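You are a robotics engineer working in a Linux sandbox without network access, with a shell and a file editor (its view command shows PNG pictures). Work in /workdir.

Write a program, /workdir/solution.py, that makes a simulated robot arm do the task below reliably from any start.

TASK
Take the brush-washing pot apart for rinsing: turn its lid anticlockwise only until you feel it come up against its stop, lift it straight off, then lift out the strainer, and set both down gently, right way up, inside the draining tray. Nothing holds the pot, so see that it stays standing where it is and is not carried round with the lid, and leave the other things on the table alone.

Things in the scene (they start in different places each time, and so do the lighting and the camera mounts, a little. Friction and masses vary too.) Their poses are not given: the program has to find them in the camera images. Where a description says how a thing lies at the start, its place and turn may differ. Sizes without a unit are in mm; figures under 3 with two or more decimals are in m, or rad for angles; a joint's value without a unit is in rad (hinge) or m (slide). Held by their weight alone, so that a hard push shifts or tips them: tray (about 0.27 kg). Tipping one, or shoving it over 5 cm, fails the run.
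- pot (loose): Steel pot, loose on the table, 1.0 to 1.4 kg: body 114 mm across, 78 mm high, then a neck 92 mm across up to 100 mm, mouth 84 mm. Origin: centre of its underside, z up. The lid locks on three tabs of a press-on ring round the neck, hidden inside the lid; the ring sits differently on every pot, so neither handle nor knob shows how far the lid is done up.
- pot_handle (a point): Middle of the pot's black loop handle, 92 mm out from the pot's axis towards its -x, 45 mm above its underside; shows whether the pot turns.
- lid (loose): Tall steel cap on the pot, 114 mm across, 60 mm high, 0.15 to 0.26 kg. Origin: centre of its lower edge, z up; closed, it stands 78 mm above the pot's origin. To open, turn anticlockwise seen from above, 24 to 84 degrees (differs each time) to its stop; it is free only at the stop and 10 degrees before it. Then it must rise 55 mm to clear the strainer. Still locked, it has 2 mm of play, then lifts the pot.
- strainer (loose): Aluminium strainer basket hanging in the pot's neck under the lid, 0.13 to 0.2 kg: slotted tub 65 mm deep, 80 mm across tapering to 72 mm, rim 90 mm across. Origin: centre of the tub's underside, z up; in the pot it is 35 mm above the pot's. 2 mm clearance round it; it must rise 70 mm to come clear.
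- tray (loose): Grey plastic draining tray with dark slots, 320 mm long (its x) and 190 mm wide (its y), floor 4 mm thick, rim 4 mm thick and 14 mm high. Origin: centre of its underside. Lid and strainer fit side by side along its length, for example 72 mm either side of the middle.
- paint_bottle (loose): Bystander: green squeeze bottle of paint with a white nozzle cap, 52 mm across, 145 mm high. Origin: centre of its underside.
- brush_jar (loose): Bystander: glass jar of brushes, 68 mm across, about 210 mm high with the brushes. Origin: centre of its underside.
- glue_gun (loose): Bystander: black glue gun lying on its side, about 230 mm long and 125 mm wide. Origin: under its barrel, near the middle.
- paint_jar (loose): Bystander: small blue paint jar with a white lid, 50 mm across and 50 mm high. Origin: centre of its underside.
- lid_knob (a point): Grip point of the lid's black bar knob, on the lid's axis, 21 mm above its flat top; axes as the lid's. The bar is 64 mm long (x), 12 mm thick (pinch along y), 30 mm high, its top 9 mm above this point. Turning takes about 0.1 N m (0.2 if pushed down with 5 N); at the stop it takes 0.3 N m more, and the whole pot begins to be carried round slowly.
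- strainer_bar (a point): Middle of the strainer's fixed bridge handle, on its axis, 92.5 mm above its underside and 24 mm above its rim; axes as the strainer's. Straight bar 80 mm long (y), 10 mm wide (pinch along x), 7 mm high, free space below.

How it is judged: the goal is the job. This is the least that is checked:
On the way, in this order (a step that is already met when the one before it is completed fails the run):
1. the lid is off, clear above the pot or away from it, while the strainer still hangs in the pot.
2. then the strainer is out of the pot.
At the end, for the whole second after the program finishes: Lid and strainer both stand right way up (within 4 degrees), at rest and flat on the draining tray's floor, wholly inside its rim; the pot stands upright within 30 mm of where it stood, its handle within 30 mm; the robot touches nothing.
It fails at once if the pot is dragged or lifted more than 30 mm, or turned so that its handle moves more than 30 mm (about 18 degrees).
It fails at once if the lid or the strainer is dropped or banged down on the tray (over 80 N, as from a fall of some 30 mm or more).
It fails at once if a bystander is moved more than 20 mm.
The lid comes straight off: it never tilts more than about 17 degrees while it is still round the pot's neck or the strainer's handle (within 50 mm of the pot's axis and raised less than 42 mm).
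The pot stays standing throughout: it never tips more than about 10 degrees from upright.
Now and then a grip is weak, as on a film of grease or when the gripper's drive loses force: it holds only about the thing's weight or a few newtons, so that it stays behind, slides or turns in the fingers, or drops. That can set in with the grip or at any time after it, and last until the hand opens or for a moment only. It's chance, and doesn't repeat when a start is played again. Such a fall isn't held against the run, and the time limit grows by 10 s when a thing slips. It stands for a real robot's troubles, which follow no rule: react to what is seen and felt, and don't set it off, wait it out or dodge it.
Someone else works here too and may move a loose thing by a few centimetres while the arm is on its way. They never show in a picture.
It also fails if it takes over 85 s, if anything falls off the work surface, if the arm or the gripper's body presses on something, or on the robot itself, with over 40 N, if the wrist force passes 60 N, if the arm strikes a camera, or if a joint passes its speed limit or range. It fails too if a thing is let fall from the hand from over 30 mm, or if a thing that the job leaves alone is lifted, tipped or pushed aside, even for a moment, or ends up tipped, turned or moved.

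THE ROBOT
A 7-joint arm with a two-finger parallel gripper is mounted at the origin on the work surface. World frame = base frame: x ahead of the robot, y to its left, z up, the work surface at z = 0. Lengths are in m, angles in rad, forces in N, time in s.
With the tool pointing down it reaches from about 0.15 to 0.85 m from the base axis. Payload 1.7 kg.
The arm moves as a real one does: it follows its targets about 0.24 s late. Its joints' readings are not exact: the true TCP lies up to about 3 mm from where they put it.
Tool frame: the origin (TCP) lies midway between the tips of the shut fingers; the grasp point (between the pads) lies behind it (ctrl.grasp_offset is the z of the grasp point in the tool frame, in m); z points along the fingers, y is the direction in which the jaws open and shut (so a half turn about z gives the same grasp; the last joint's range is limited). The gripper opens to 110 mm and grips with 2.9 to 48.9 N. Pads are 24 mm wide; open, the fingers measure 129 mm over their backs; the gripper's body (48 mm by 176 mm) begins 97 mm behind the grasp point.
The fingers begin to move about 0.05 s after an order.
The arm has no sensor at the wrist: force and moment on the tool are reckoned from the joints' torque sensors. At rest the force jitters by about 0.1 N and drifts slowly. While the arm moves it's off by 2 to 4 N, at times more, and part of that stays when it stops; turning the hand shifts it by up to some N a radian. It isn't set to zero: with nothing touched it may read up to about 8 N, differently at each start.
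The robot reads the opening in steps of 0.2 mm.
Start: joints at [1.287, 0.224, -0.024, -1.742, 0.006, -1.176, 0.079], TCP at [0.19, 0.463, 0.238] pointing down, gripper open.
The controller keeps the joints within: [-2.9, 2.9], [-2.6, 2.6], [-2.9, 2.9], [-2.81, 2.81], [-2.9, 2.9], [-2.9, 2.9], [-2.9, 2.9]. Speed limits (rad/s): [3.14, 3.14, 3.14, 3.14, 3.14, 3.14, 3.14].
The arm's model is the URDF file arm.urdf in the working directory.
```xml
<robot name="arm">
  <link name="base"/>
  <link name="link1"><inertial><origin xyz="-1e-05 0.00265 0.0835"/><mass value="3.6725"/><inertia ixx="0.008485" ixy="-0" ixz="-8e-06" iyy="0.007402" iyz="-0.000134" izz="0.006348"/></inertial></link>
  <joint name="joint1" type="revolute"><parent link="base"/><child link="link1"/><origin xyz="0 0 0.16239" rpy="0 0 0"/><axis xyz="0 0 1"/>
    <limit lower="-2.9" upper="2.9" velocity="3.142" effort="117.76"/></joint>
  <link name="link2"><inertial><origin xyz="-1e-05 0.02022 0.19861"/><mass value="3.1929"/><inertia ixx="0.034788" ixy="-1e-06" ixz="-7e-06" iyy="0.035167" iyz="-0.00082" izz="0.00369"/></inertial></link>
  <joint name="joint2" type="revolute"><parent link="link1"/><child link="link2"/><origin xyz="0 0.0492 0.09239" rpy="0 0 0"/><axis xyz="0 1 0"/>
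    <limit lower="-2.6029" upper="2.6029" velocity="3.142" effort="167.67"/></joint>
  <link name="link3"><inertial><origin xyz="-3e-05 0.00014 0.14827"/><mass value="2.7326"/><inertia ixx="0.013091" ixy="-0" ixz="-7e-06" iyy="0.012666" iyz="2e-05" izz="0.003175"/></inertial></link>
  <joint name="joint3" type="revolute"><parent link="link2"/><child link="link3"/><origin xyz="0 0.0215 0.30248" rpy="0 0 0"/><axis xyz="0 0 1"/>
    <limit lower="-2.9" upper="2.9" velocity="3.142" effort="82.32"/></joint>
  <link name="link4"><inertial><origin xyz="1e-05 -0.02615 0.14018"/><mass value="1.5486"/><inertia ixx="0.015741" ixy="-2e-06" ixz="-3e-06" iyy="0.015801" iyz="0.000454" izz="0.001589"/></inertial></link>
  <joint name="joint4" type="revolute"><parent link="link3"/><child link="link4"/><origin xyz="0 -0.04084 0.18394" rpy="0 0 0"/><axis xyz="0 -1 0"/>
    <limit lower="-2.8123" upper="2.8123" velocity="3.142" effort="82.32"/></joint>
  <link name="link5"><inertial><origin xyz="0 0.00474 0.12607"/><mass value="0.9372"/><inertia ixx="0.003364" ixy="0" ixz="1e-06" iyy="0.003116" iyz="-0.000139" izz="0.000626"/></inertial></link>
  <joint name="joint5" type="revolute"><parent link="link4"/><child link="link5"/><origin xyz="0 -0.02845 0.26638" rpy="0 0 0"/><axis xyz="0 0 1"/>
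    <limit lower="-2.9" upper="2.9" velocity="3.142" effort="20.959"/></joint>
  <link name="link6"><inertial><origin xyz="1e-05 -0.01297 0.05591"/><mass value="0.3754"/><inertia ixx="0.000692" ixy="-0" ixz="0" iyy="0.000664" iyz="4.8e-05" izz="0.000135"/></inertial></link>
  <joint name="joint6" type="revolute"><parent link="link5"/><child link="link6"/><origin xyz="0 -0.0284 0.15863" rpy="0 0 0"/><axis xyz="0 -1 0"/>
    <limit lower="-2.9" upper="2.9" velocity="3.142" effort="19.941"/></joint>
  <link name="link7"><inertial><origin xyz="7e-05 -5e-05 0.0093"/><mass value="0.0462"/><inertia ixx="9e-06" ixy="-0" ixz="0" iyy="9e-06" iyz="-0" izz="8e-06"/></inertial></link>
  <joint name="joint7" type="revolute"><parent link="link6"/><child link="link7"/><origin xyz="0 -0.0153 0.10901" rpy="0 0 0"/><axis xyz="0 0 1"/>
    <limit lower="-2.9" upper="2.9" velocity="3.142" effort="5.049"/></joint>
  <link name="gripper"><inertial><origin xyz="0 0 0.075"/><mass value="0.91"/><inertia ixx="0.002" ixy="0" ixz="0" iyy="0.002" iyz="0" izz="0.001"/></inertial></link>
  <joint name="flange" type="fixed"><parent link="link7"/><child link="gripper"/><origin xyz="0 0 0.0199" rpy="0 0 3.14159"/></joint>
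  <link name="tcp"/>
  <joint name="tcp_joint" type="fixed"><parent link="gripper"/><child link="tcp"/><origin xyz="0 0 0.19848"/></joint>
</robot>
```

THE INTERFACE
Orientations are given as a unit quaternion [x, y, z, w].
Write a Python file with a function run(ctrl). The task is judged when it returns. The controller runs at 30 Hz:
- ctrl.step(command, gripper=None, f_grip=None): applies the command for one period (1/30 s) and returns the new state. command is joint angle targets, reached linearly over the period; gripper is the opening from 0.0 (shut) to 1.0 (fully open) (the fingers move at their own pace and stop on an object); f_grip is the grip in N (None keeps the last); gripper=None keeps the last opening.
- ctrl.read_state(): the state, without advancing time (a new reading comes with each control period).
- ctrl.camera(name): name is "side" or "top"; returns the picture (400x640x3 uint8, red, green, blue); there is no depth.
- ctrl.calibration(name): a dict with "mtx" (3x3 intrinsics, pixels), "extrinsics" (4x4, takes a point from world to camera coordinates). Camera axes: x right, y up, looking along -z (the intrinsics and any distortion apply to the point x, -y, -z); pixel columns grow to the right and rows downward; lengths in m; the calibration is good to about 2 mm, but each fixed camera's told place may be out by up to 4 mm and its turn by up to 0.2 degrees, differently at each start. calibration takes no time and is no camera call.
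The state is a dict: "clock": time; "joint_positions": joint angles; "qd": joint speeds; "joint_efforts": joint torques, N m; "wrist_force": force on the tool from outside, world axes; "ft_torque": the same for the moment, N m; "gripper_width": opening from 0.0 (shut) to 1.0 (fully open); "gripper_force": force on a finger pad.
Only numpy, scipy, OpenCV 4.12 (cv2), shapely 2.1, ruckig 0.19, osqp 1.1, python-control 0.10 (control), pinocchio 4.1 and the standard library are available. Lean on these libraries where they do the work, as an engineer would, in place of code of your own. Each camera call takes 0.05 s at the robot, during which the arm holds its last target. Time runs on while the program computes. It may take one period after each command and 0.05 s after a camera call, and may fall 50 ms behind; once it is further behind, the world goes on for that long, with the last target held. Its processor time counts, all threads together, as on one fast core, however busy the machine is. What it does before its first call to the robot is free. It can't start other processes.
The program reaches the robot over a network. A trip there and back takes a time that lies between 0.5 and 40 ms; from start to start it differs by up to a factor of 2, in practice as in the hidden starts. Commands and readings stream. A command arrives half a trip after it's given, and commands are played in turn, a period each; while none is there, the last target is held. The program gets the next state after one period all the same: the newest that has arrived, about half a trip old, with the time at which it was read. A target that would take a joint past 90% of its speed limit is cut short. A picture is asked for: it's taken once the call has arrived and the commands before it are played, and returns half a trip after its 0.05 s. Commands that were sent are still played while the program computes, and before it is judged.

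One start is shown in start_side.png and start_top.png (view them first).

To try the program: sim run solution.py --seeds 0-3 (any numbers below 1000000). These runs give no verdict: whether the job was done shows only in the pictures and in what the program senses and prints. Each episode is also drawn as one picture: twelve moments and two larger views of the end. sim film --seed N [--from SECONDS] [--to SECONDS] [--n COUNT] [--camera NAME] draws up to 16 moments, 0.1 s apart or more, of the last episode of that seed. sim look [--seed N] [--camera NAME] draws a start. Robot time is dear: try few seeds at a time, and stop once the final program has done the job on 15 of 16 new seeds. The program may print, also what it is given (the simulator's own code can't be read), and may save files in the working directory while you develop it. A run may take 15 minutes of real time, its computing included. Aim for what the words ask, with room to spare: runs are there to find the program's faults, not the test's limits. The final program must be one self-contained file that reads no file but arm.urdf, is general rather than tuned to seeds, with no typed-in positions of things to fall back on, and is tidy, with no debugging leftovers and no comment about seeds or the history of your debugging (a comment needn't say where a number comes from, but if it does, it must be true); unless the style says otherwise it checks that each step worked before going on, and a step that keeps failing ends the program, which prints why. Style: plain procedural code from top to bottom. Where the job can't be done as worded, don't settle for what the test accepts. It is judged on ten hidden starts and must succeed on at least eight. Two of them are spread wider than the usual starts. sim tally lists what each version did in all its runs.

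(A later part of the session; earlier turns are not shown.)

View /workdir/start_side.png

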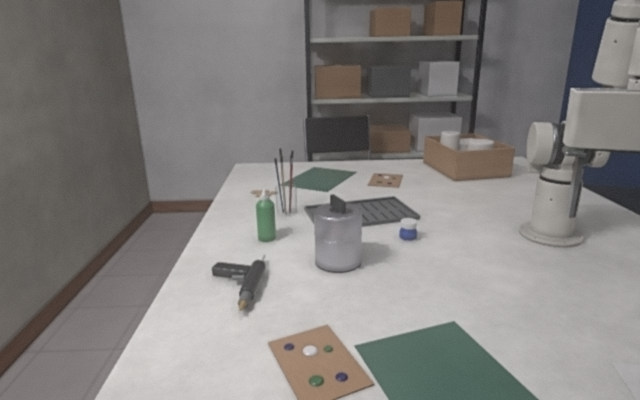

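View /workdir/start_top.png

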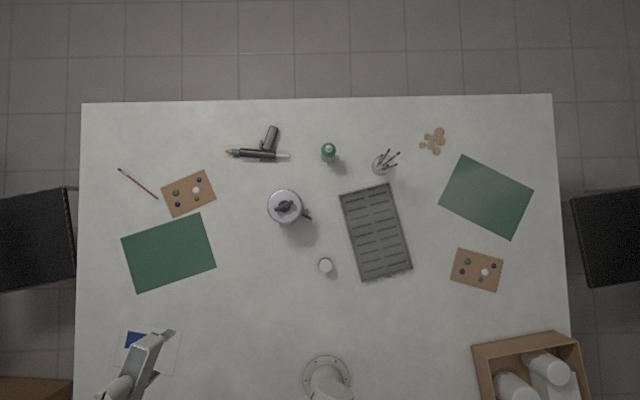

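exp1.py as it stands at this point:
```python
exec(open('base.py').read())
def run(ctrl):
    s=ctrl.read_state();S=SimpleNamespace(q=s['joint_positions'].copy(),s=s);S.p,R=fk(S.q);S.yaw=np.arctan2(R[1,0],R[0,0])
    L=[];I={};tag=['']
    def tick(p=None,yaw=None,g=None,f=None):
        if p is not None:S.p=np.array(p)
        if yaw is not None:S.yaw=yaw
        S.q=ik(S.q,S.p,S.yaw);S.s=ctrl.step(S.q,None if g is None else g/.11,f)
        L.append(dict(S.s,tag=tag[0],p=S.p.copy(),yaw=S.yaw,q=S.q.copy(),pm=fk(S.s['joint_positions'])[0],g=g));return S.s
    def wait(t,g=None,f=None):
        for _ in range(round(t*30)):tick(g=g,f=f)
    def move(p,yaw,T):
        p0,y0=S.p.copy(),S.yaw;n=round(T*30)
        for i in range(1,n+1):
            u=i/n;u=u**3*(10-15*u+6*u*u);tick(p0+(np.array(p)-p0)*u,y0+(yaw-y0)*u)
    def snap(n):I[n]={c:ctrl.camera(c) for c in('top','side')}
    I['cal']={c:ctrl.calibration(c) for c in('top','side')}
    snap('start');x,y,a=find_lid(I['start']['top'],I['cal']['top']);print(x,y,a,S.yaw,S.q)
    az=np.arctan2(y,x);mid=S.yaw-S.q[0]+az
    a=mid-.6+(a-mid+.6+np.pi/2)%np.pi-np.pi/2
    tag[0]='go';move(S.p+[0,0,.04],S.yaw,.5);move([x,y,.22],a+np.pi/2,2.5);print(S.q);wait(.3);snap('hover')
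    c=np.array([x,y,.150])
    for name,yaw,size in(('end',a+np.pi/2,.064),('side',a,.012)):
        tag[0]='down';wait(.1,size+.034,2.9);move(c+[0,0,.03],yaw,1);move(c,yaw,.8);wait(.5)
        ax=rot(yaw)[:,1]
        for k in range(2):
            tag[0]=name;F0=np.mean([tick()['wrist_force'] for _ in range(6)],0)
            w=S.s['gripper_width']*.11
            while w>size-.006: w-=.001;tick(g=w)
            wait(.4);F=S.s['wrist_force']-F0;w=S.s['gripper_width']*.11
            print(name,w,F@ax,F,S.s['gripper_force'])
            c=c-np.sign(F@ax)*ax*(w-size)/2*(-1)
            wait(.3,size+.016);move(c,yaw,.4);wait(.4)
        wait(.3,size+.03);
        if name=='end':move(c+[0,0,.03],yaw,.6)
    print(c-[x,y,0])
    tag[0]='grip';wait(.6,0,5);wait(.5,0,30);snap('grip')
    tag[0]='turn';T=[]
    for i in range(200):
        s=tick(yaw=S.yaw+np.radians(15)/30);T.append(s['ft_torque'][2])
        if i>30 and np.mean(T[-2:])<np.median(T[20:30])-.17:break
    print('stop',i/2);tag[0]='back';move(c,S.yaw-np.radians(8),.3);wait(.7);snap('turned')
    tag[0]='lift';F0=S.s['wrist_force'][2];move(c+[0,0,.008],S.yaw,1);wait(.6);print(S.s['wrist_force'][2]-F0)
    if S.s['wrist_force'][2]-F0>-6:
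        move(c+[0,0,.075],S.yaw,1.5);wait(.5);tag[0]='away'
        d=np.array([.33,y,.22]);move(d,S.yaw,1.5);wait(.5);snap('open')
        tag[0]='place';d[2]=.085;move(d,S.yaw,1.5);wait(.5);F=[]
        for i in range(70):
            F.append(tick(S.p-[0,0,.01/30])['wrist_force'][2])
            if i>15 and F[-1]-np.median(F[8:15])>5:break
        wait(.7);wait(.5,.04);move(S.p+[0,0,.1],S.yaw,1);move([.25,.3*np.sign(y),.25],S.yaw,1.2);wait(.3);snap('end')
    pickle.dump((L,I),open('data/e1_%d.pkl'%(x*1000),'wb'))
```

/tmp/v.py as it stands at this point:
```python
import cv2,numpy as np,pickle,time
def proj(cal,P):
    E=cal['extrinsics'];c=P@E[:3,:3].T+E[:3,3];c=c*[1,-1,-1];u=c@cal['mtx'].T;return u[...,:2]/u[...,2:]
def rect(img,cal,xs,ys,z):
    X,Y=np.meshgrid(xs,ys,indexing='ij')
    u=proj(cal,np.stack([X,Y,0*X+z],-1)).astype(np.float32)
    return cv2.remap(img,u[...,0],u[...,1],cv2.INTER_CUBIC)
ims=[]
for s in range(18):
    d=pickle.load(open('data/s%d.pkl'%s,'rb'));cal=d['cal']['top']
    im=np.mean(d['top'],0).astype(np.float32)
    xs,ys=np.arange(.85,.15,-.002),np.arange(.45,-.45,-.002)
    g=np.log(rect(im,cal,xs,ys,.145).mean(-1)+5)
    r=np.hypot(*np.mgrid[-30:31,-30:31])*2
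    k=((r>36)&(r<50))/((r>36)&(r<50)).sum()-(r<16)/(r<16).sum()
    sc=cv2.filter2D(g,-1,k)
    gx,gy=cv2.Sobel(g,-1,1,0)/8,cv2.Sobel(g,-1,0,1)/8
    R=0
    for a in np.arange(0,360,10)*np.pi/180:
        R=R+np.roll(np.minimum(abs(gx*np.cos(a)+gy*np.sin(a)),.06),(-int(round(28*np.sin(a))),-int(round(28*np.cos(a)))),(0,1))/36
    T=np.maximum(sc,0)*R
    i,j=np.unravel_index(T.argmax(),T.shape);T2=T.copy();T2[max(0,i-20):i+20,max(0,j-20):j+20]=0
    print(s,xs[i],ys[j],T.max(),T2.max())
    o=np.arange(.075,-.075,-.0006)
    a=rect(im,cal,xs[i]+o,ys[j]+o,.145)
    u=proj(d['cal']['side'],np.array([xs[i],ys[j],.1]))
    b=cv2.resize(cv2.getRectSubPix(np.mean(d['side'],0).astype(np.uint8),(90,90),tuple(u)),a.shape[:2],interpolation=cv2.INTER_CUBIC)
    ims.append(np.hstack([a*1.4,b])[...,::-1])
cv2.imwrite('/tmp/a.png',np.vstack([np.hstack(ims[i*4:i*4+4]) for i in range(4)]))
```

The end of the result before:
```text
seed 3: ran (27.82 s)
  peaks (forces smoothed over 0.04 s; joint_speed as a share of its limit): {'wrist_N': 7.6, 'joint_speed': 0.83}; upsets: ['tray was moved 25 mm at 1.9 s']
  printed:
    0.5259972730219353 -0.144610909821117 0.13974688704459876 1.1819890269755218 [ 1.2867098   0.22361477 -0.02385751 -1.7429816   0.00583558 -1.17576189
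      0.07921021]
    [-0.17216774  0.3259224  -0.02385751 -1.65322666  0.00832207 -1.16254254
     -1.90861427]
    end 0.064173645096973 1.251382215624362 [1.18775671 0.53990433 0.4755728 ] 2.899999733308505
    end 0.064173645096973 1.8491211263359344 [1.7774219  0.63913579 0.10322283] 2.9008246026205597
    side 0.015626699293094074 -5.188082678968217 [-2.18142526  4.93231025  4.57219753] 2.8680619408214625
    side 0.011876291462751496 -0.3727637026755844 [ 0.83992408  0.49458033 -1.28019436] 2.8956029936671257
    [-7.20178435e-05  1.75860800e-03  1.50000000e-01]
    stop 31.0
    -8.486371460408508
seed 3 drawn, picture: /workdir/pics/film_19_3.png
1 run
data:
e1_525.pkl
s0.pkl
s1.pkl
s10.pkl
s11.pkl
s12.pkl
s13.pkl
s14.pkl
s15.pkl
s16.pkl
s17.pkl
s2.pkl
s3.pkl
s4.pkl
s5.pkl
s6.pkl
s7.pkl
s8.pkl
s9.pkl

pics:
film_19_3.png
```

```bash
cd /workdir; cat > plot.py <<'E'
import pickle,sys,numpy as np,matplotlib;matplotlib.use('Agg');import matplotlib.pyplot as plt
L,I=pickle.load(open(sys.argv[1],'rb'));t0,t1=(map(float,sys.argv[2:4]) if len(sys.argv)>2 else (0,999))
L=[l for l in L if t0<=l['clock']<=t1];A=lambda k:np.array([l[k] for l in L],float);t=A('clock')
f,a=plt.subplots(7,1,figsize=(18,16),sharex=True)
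a[0].plot(t,A('wrist_force'),'.-');a[0].set_ylabel('F')
a[1].plot(t,A('ft_torque')[:,2],'.-');a[1].plot(t,A('joint_efforts')[:,6]);a[1].set_ylabel('Tz, tau7')
a[2].plot(t,A('gripper_width')*110,'.-');a[2].plot(t,A('gripper_force'));a[2].set_ylabel('w,f')
a[3].plot(t,np.clip((A('pm')-A('p'))*1e3,-4,4));a[3].set_ylabel('err')
a[4].plot(t,np.degrees(A('q')[:,6]));a[4].plot(t,np.degrees(A('joint_positions')[:,6]));a[4].set_ylabel('q7')
a[5].plot(t,A('pm')[:,2]);a[5].plot(t,A('p')[:,2]);a[6].plot(t,A('ft_torque')[:,:2])
for x in a:x.grid()
plt.tight_layout();plt.savefig('/tmp/p.png',dpi=100)
E
python plot.py data/e1_525.pkl
```

View /tmp/p.png

View /workdir/pics/film_19_3.png

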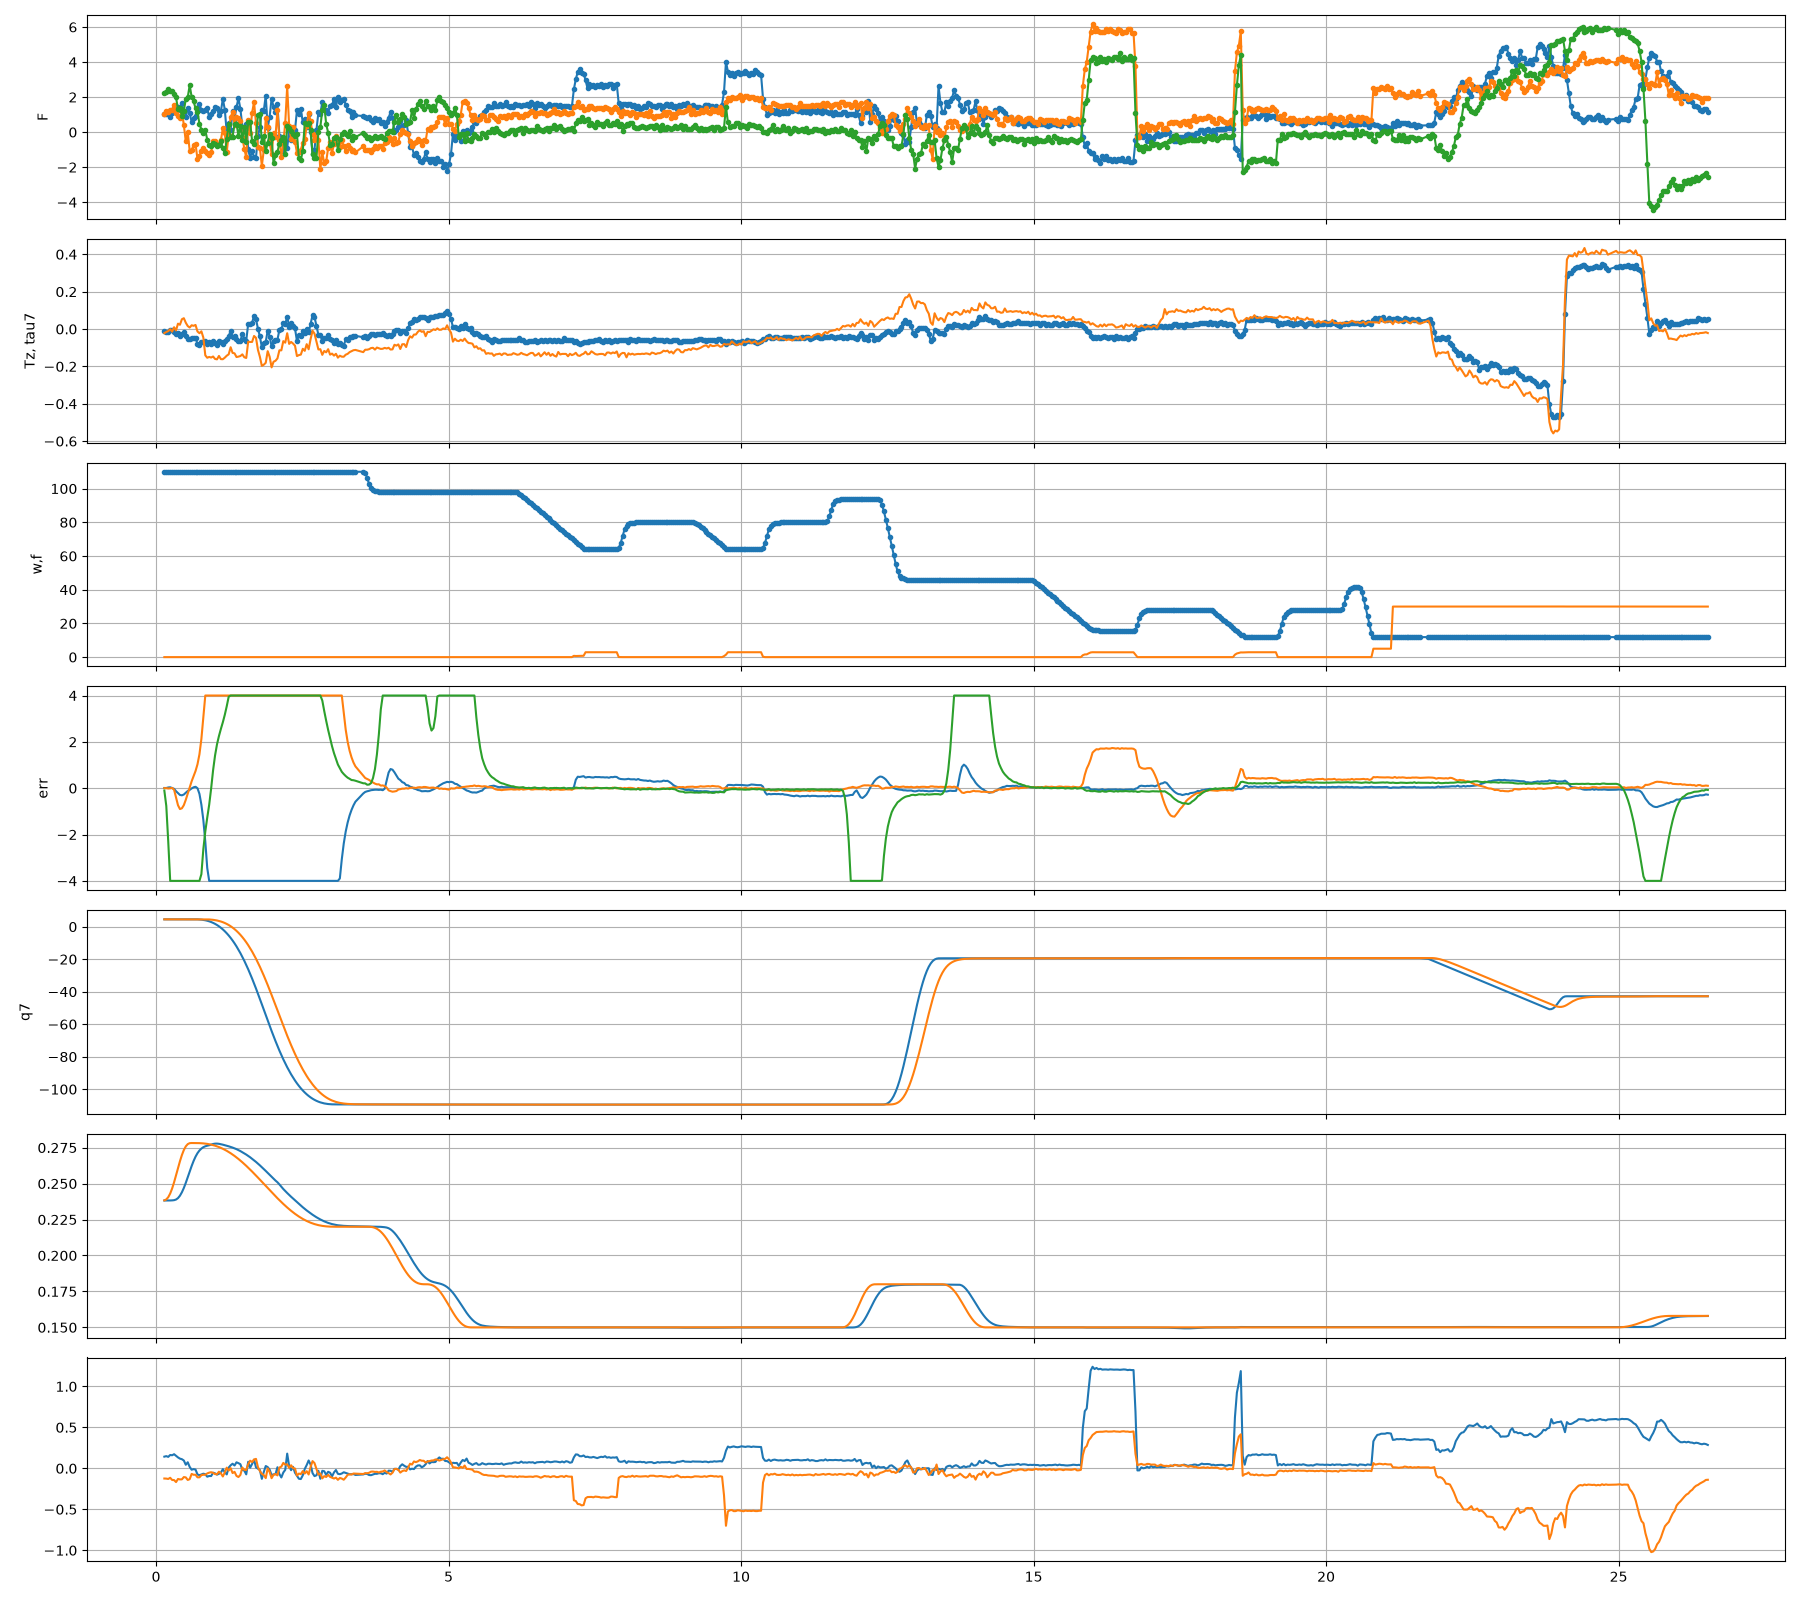

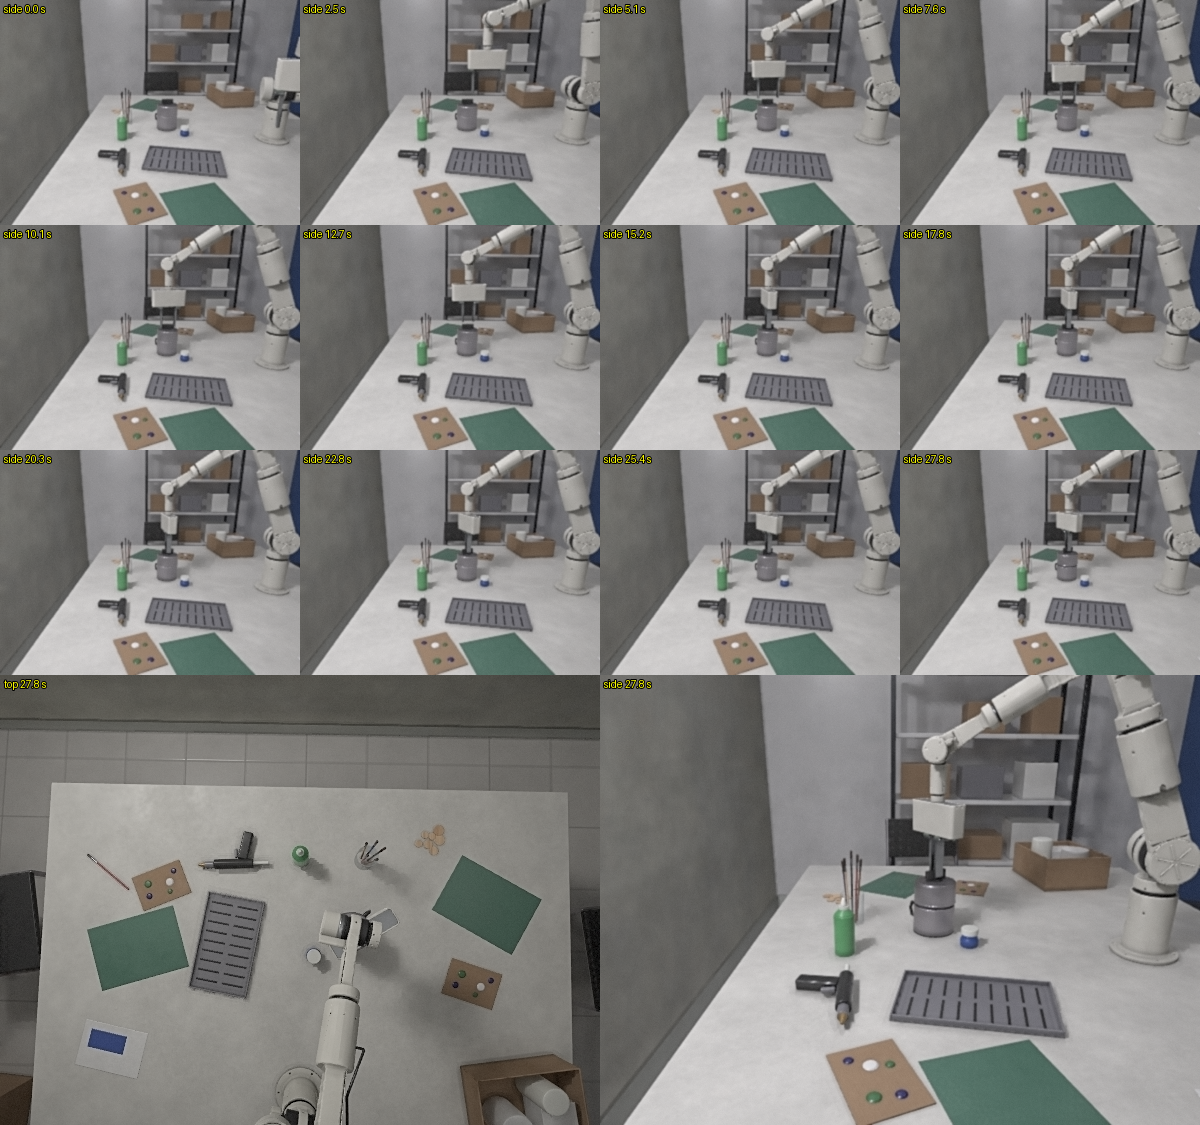

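```bash
cd /workdir; python - <<'E'
s=open('exp1.py').read()
a=s.index("    c=np.array([x,y,.150])");b=s.index("    pickle.dump")
s=s[:a]+'''    c=np.array([x,y,.150])
    wait(.1,.094,2.9);move(c,S.yaw,1.3)
    for name,yaw,size in(('end',a+np.pi/2,.064),('side',a,.012)):
        tag[0]='down'
        if name=='side':move(c,yaw,1.2);wait(.2,size+.03)
        wait(.5)
        ax=rot(yaw)[:,1]
        for k in range(2):
            tag[0]=name;F0=np.mean([tick()['wrist_force'] for _ in range(4)],0)
            w=S.s['gripper_width']*.11
            while w>size-.006:
                w-=.0008;s=tick(g=w);F=(s['wrist_force']-F0)@ax
                if abs(F)>.7 or s['gripper_force']>2:break
            w=S.s['gripper_width']*.11
            print(name,w,F,S.s['gripper_force'])
            c=c+np.sign(F)*ax*(w-size)/2
            tick(g=max(w,size+.007)+.001);move(c,yaw,.3);wait(.4)
        if name=='end':tick(g=.09)
    print(c-[x,y,0])
    tag[0]='grip';wait(.3,0,5);wait(.3,0,30);Fr=F0.copy();c[2]+=.001;move(c,S.yaw,.2);wait(.3);snap('grip')
    tag[0]='turn';T=[]
    for i in range(200):
        s=tick(yaw=S.yaw+np.radians(15)/30);T.append(s['ft_torque'][2])
        if i>25 and max(T[-2:])<np.median(T[-14:-4])-.1:break
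    print('stop',i/2);tag[0]='back';move(c,S.yaw-np.radians(8),.3);wait(.5);snap('turned')
    tag[0]='lift';move(c+[0,0,.005],S.yaw,.6);wait(.4);print(S.s['wrist_force'][2]-Fr[2])
    if S.s['wrist_force'][2]-Fr[2]>-7:
        move(c+[0,0,.075],S.yaw,1.5);wait(.5);tag[0]='away'
        d=np.array([.33,y,.22]);move(d,S.yaw,1.5);wait(.5);snap('open')
        tag[0]='place';d[2]=.085;move(d,S.yaw,1.5);F=[]
        for i in range(70):
            F.append(tick(S.p-[0,0,.015/30])['wrist_force'][2])
            if i>15 and F[-1]-np.median(F[-12:-4])>5:break
        wait(.7);wait(.5,.04);move(S.p+[0,0,.1],S.yaw,1);move([.22,.35*np.sign(y),.25],S.yaw,1.2);wait(.3);snap('end')
'''+s[b:]
open('exp2.py','w').write(s.replace('e1_','e2_'))
E
sim run exp2.py --seeds 8-9; ls data | grep e2
```

```text
seed 8: ran (32.71 s)
  peaks (forces smoothed over 0.04 s; joint_speed as a share of its limit): {'wrist_N': 4.27, 'joint_speed': 0.71}
  printed:
    0.4979182608248018 0.22999878698442694 0.05462899259999627 1.1819592454867958 [ 1.28670411  0.22360629 -0.0238823  -1.74296928  0.0058275  -1.17573514
      0.07921329]
    [ 0.52836407  0.33155461 -0.0238823  -1.64535394  0.00846123 -1.16478487
     -1.12298247]
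    end 0.06396528910639841 -1.5685761140931842 3.16399946808815
    end 0.06396528910639841 -0.6703372549229079 2.900436781346798
    side 0.01437656334964655 -2.3884584526854455 0.6787880882620811
    side 0.013126427406199022 1.6905150278032346 0.782457422465086
    [5.29260238e-07 6.26030778e-04 1.50000000e-01]
    stop 53.5
    -3.440271040379803
seed 9: ran (31.97 s)
  peaks (forces smoothed over 0.04 s; joint_speed as a share of its limit): {'wrist_N': 46.35, 'joint_speed': 0.71}
  printed:
    0.5457152960964209 -0.19466780892691873 1.6963883915230114 1.182066828678123 [ 1.28672601  0.22359175 -0.0238209  -1.74294705  0.00578615 -1.17574981
      0.07920352]
    [-0.25212371  0.39054477 -0.0238209  -1.56079061  0.0097659  -1.19037359
     -0.40336726]
    end 0.06542378104042053 1.7547278225902203 0.6412860006093979
    end 0.06375693311582382 -0.18398044488576829 2.8700371831655502
    side 0.01771025919883995 2.8123120045370706 1.2186066806316376
    side 0.012293003443900672 -0.9309112703711521 0.7094891555607319
    [-0.0025829  -0.00116615  0.15      ]
    stop 45.0
    -1.950294117733539
seed 8 drawn, picture: /workdir/pics/film_21_8.png
seed 9 drawn, picture: /workdir/pics/film_21_9.png
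2 run
e2_497.pkl
e2_545.pkl
```

```bash
cd /workdir; python plot.py data/e2_497.pkl 5 30; cp /tmp/p.png /tmp/p1.png; python plot.py data/e2_545.pkl 5 30; cat > /tmp/v.py <<'E'
exec(open('base.py').read())
rows=[]
for n,c in(('497',(.498,.23)),('545',(.5457,-.1947))):
    L,I=pickle.load(open('data/e2_%s.pkl'%n,'rb'));r=[]
    o=np.arange(.09,-.09,-.0004)
    for k in('open','end'):
        a=rect(I[k]['top'],I['cal']['top'],c[0]+o,c[1]+o,.13)
        u=proj(I['cal']['side'],np.array([*c,.1]))
        b=cv2.resize(cv2.getRectSubPix(I[k]['side'],(90,90),tuple(u)),a.shape[:2],interpolation=cv2.INTER_CUBIC)
        r+=[a,b]
    rows.append(np.hstack(r));rows.append(np.hstack([cv2.resize(I[k]['top'],(900,562)) for k in('open','end')])[100:])
cv2.imwrite('/tmp/a.png',np.vstack(rows)[...,::-1])
E
python /tmp/v.py
```

View /tmp/p1.png

View /tmp/p.png

View /tmp/a.png

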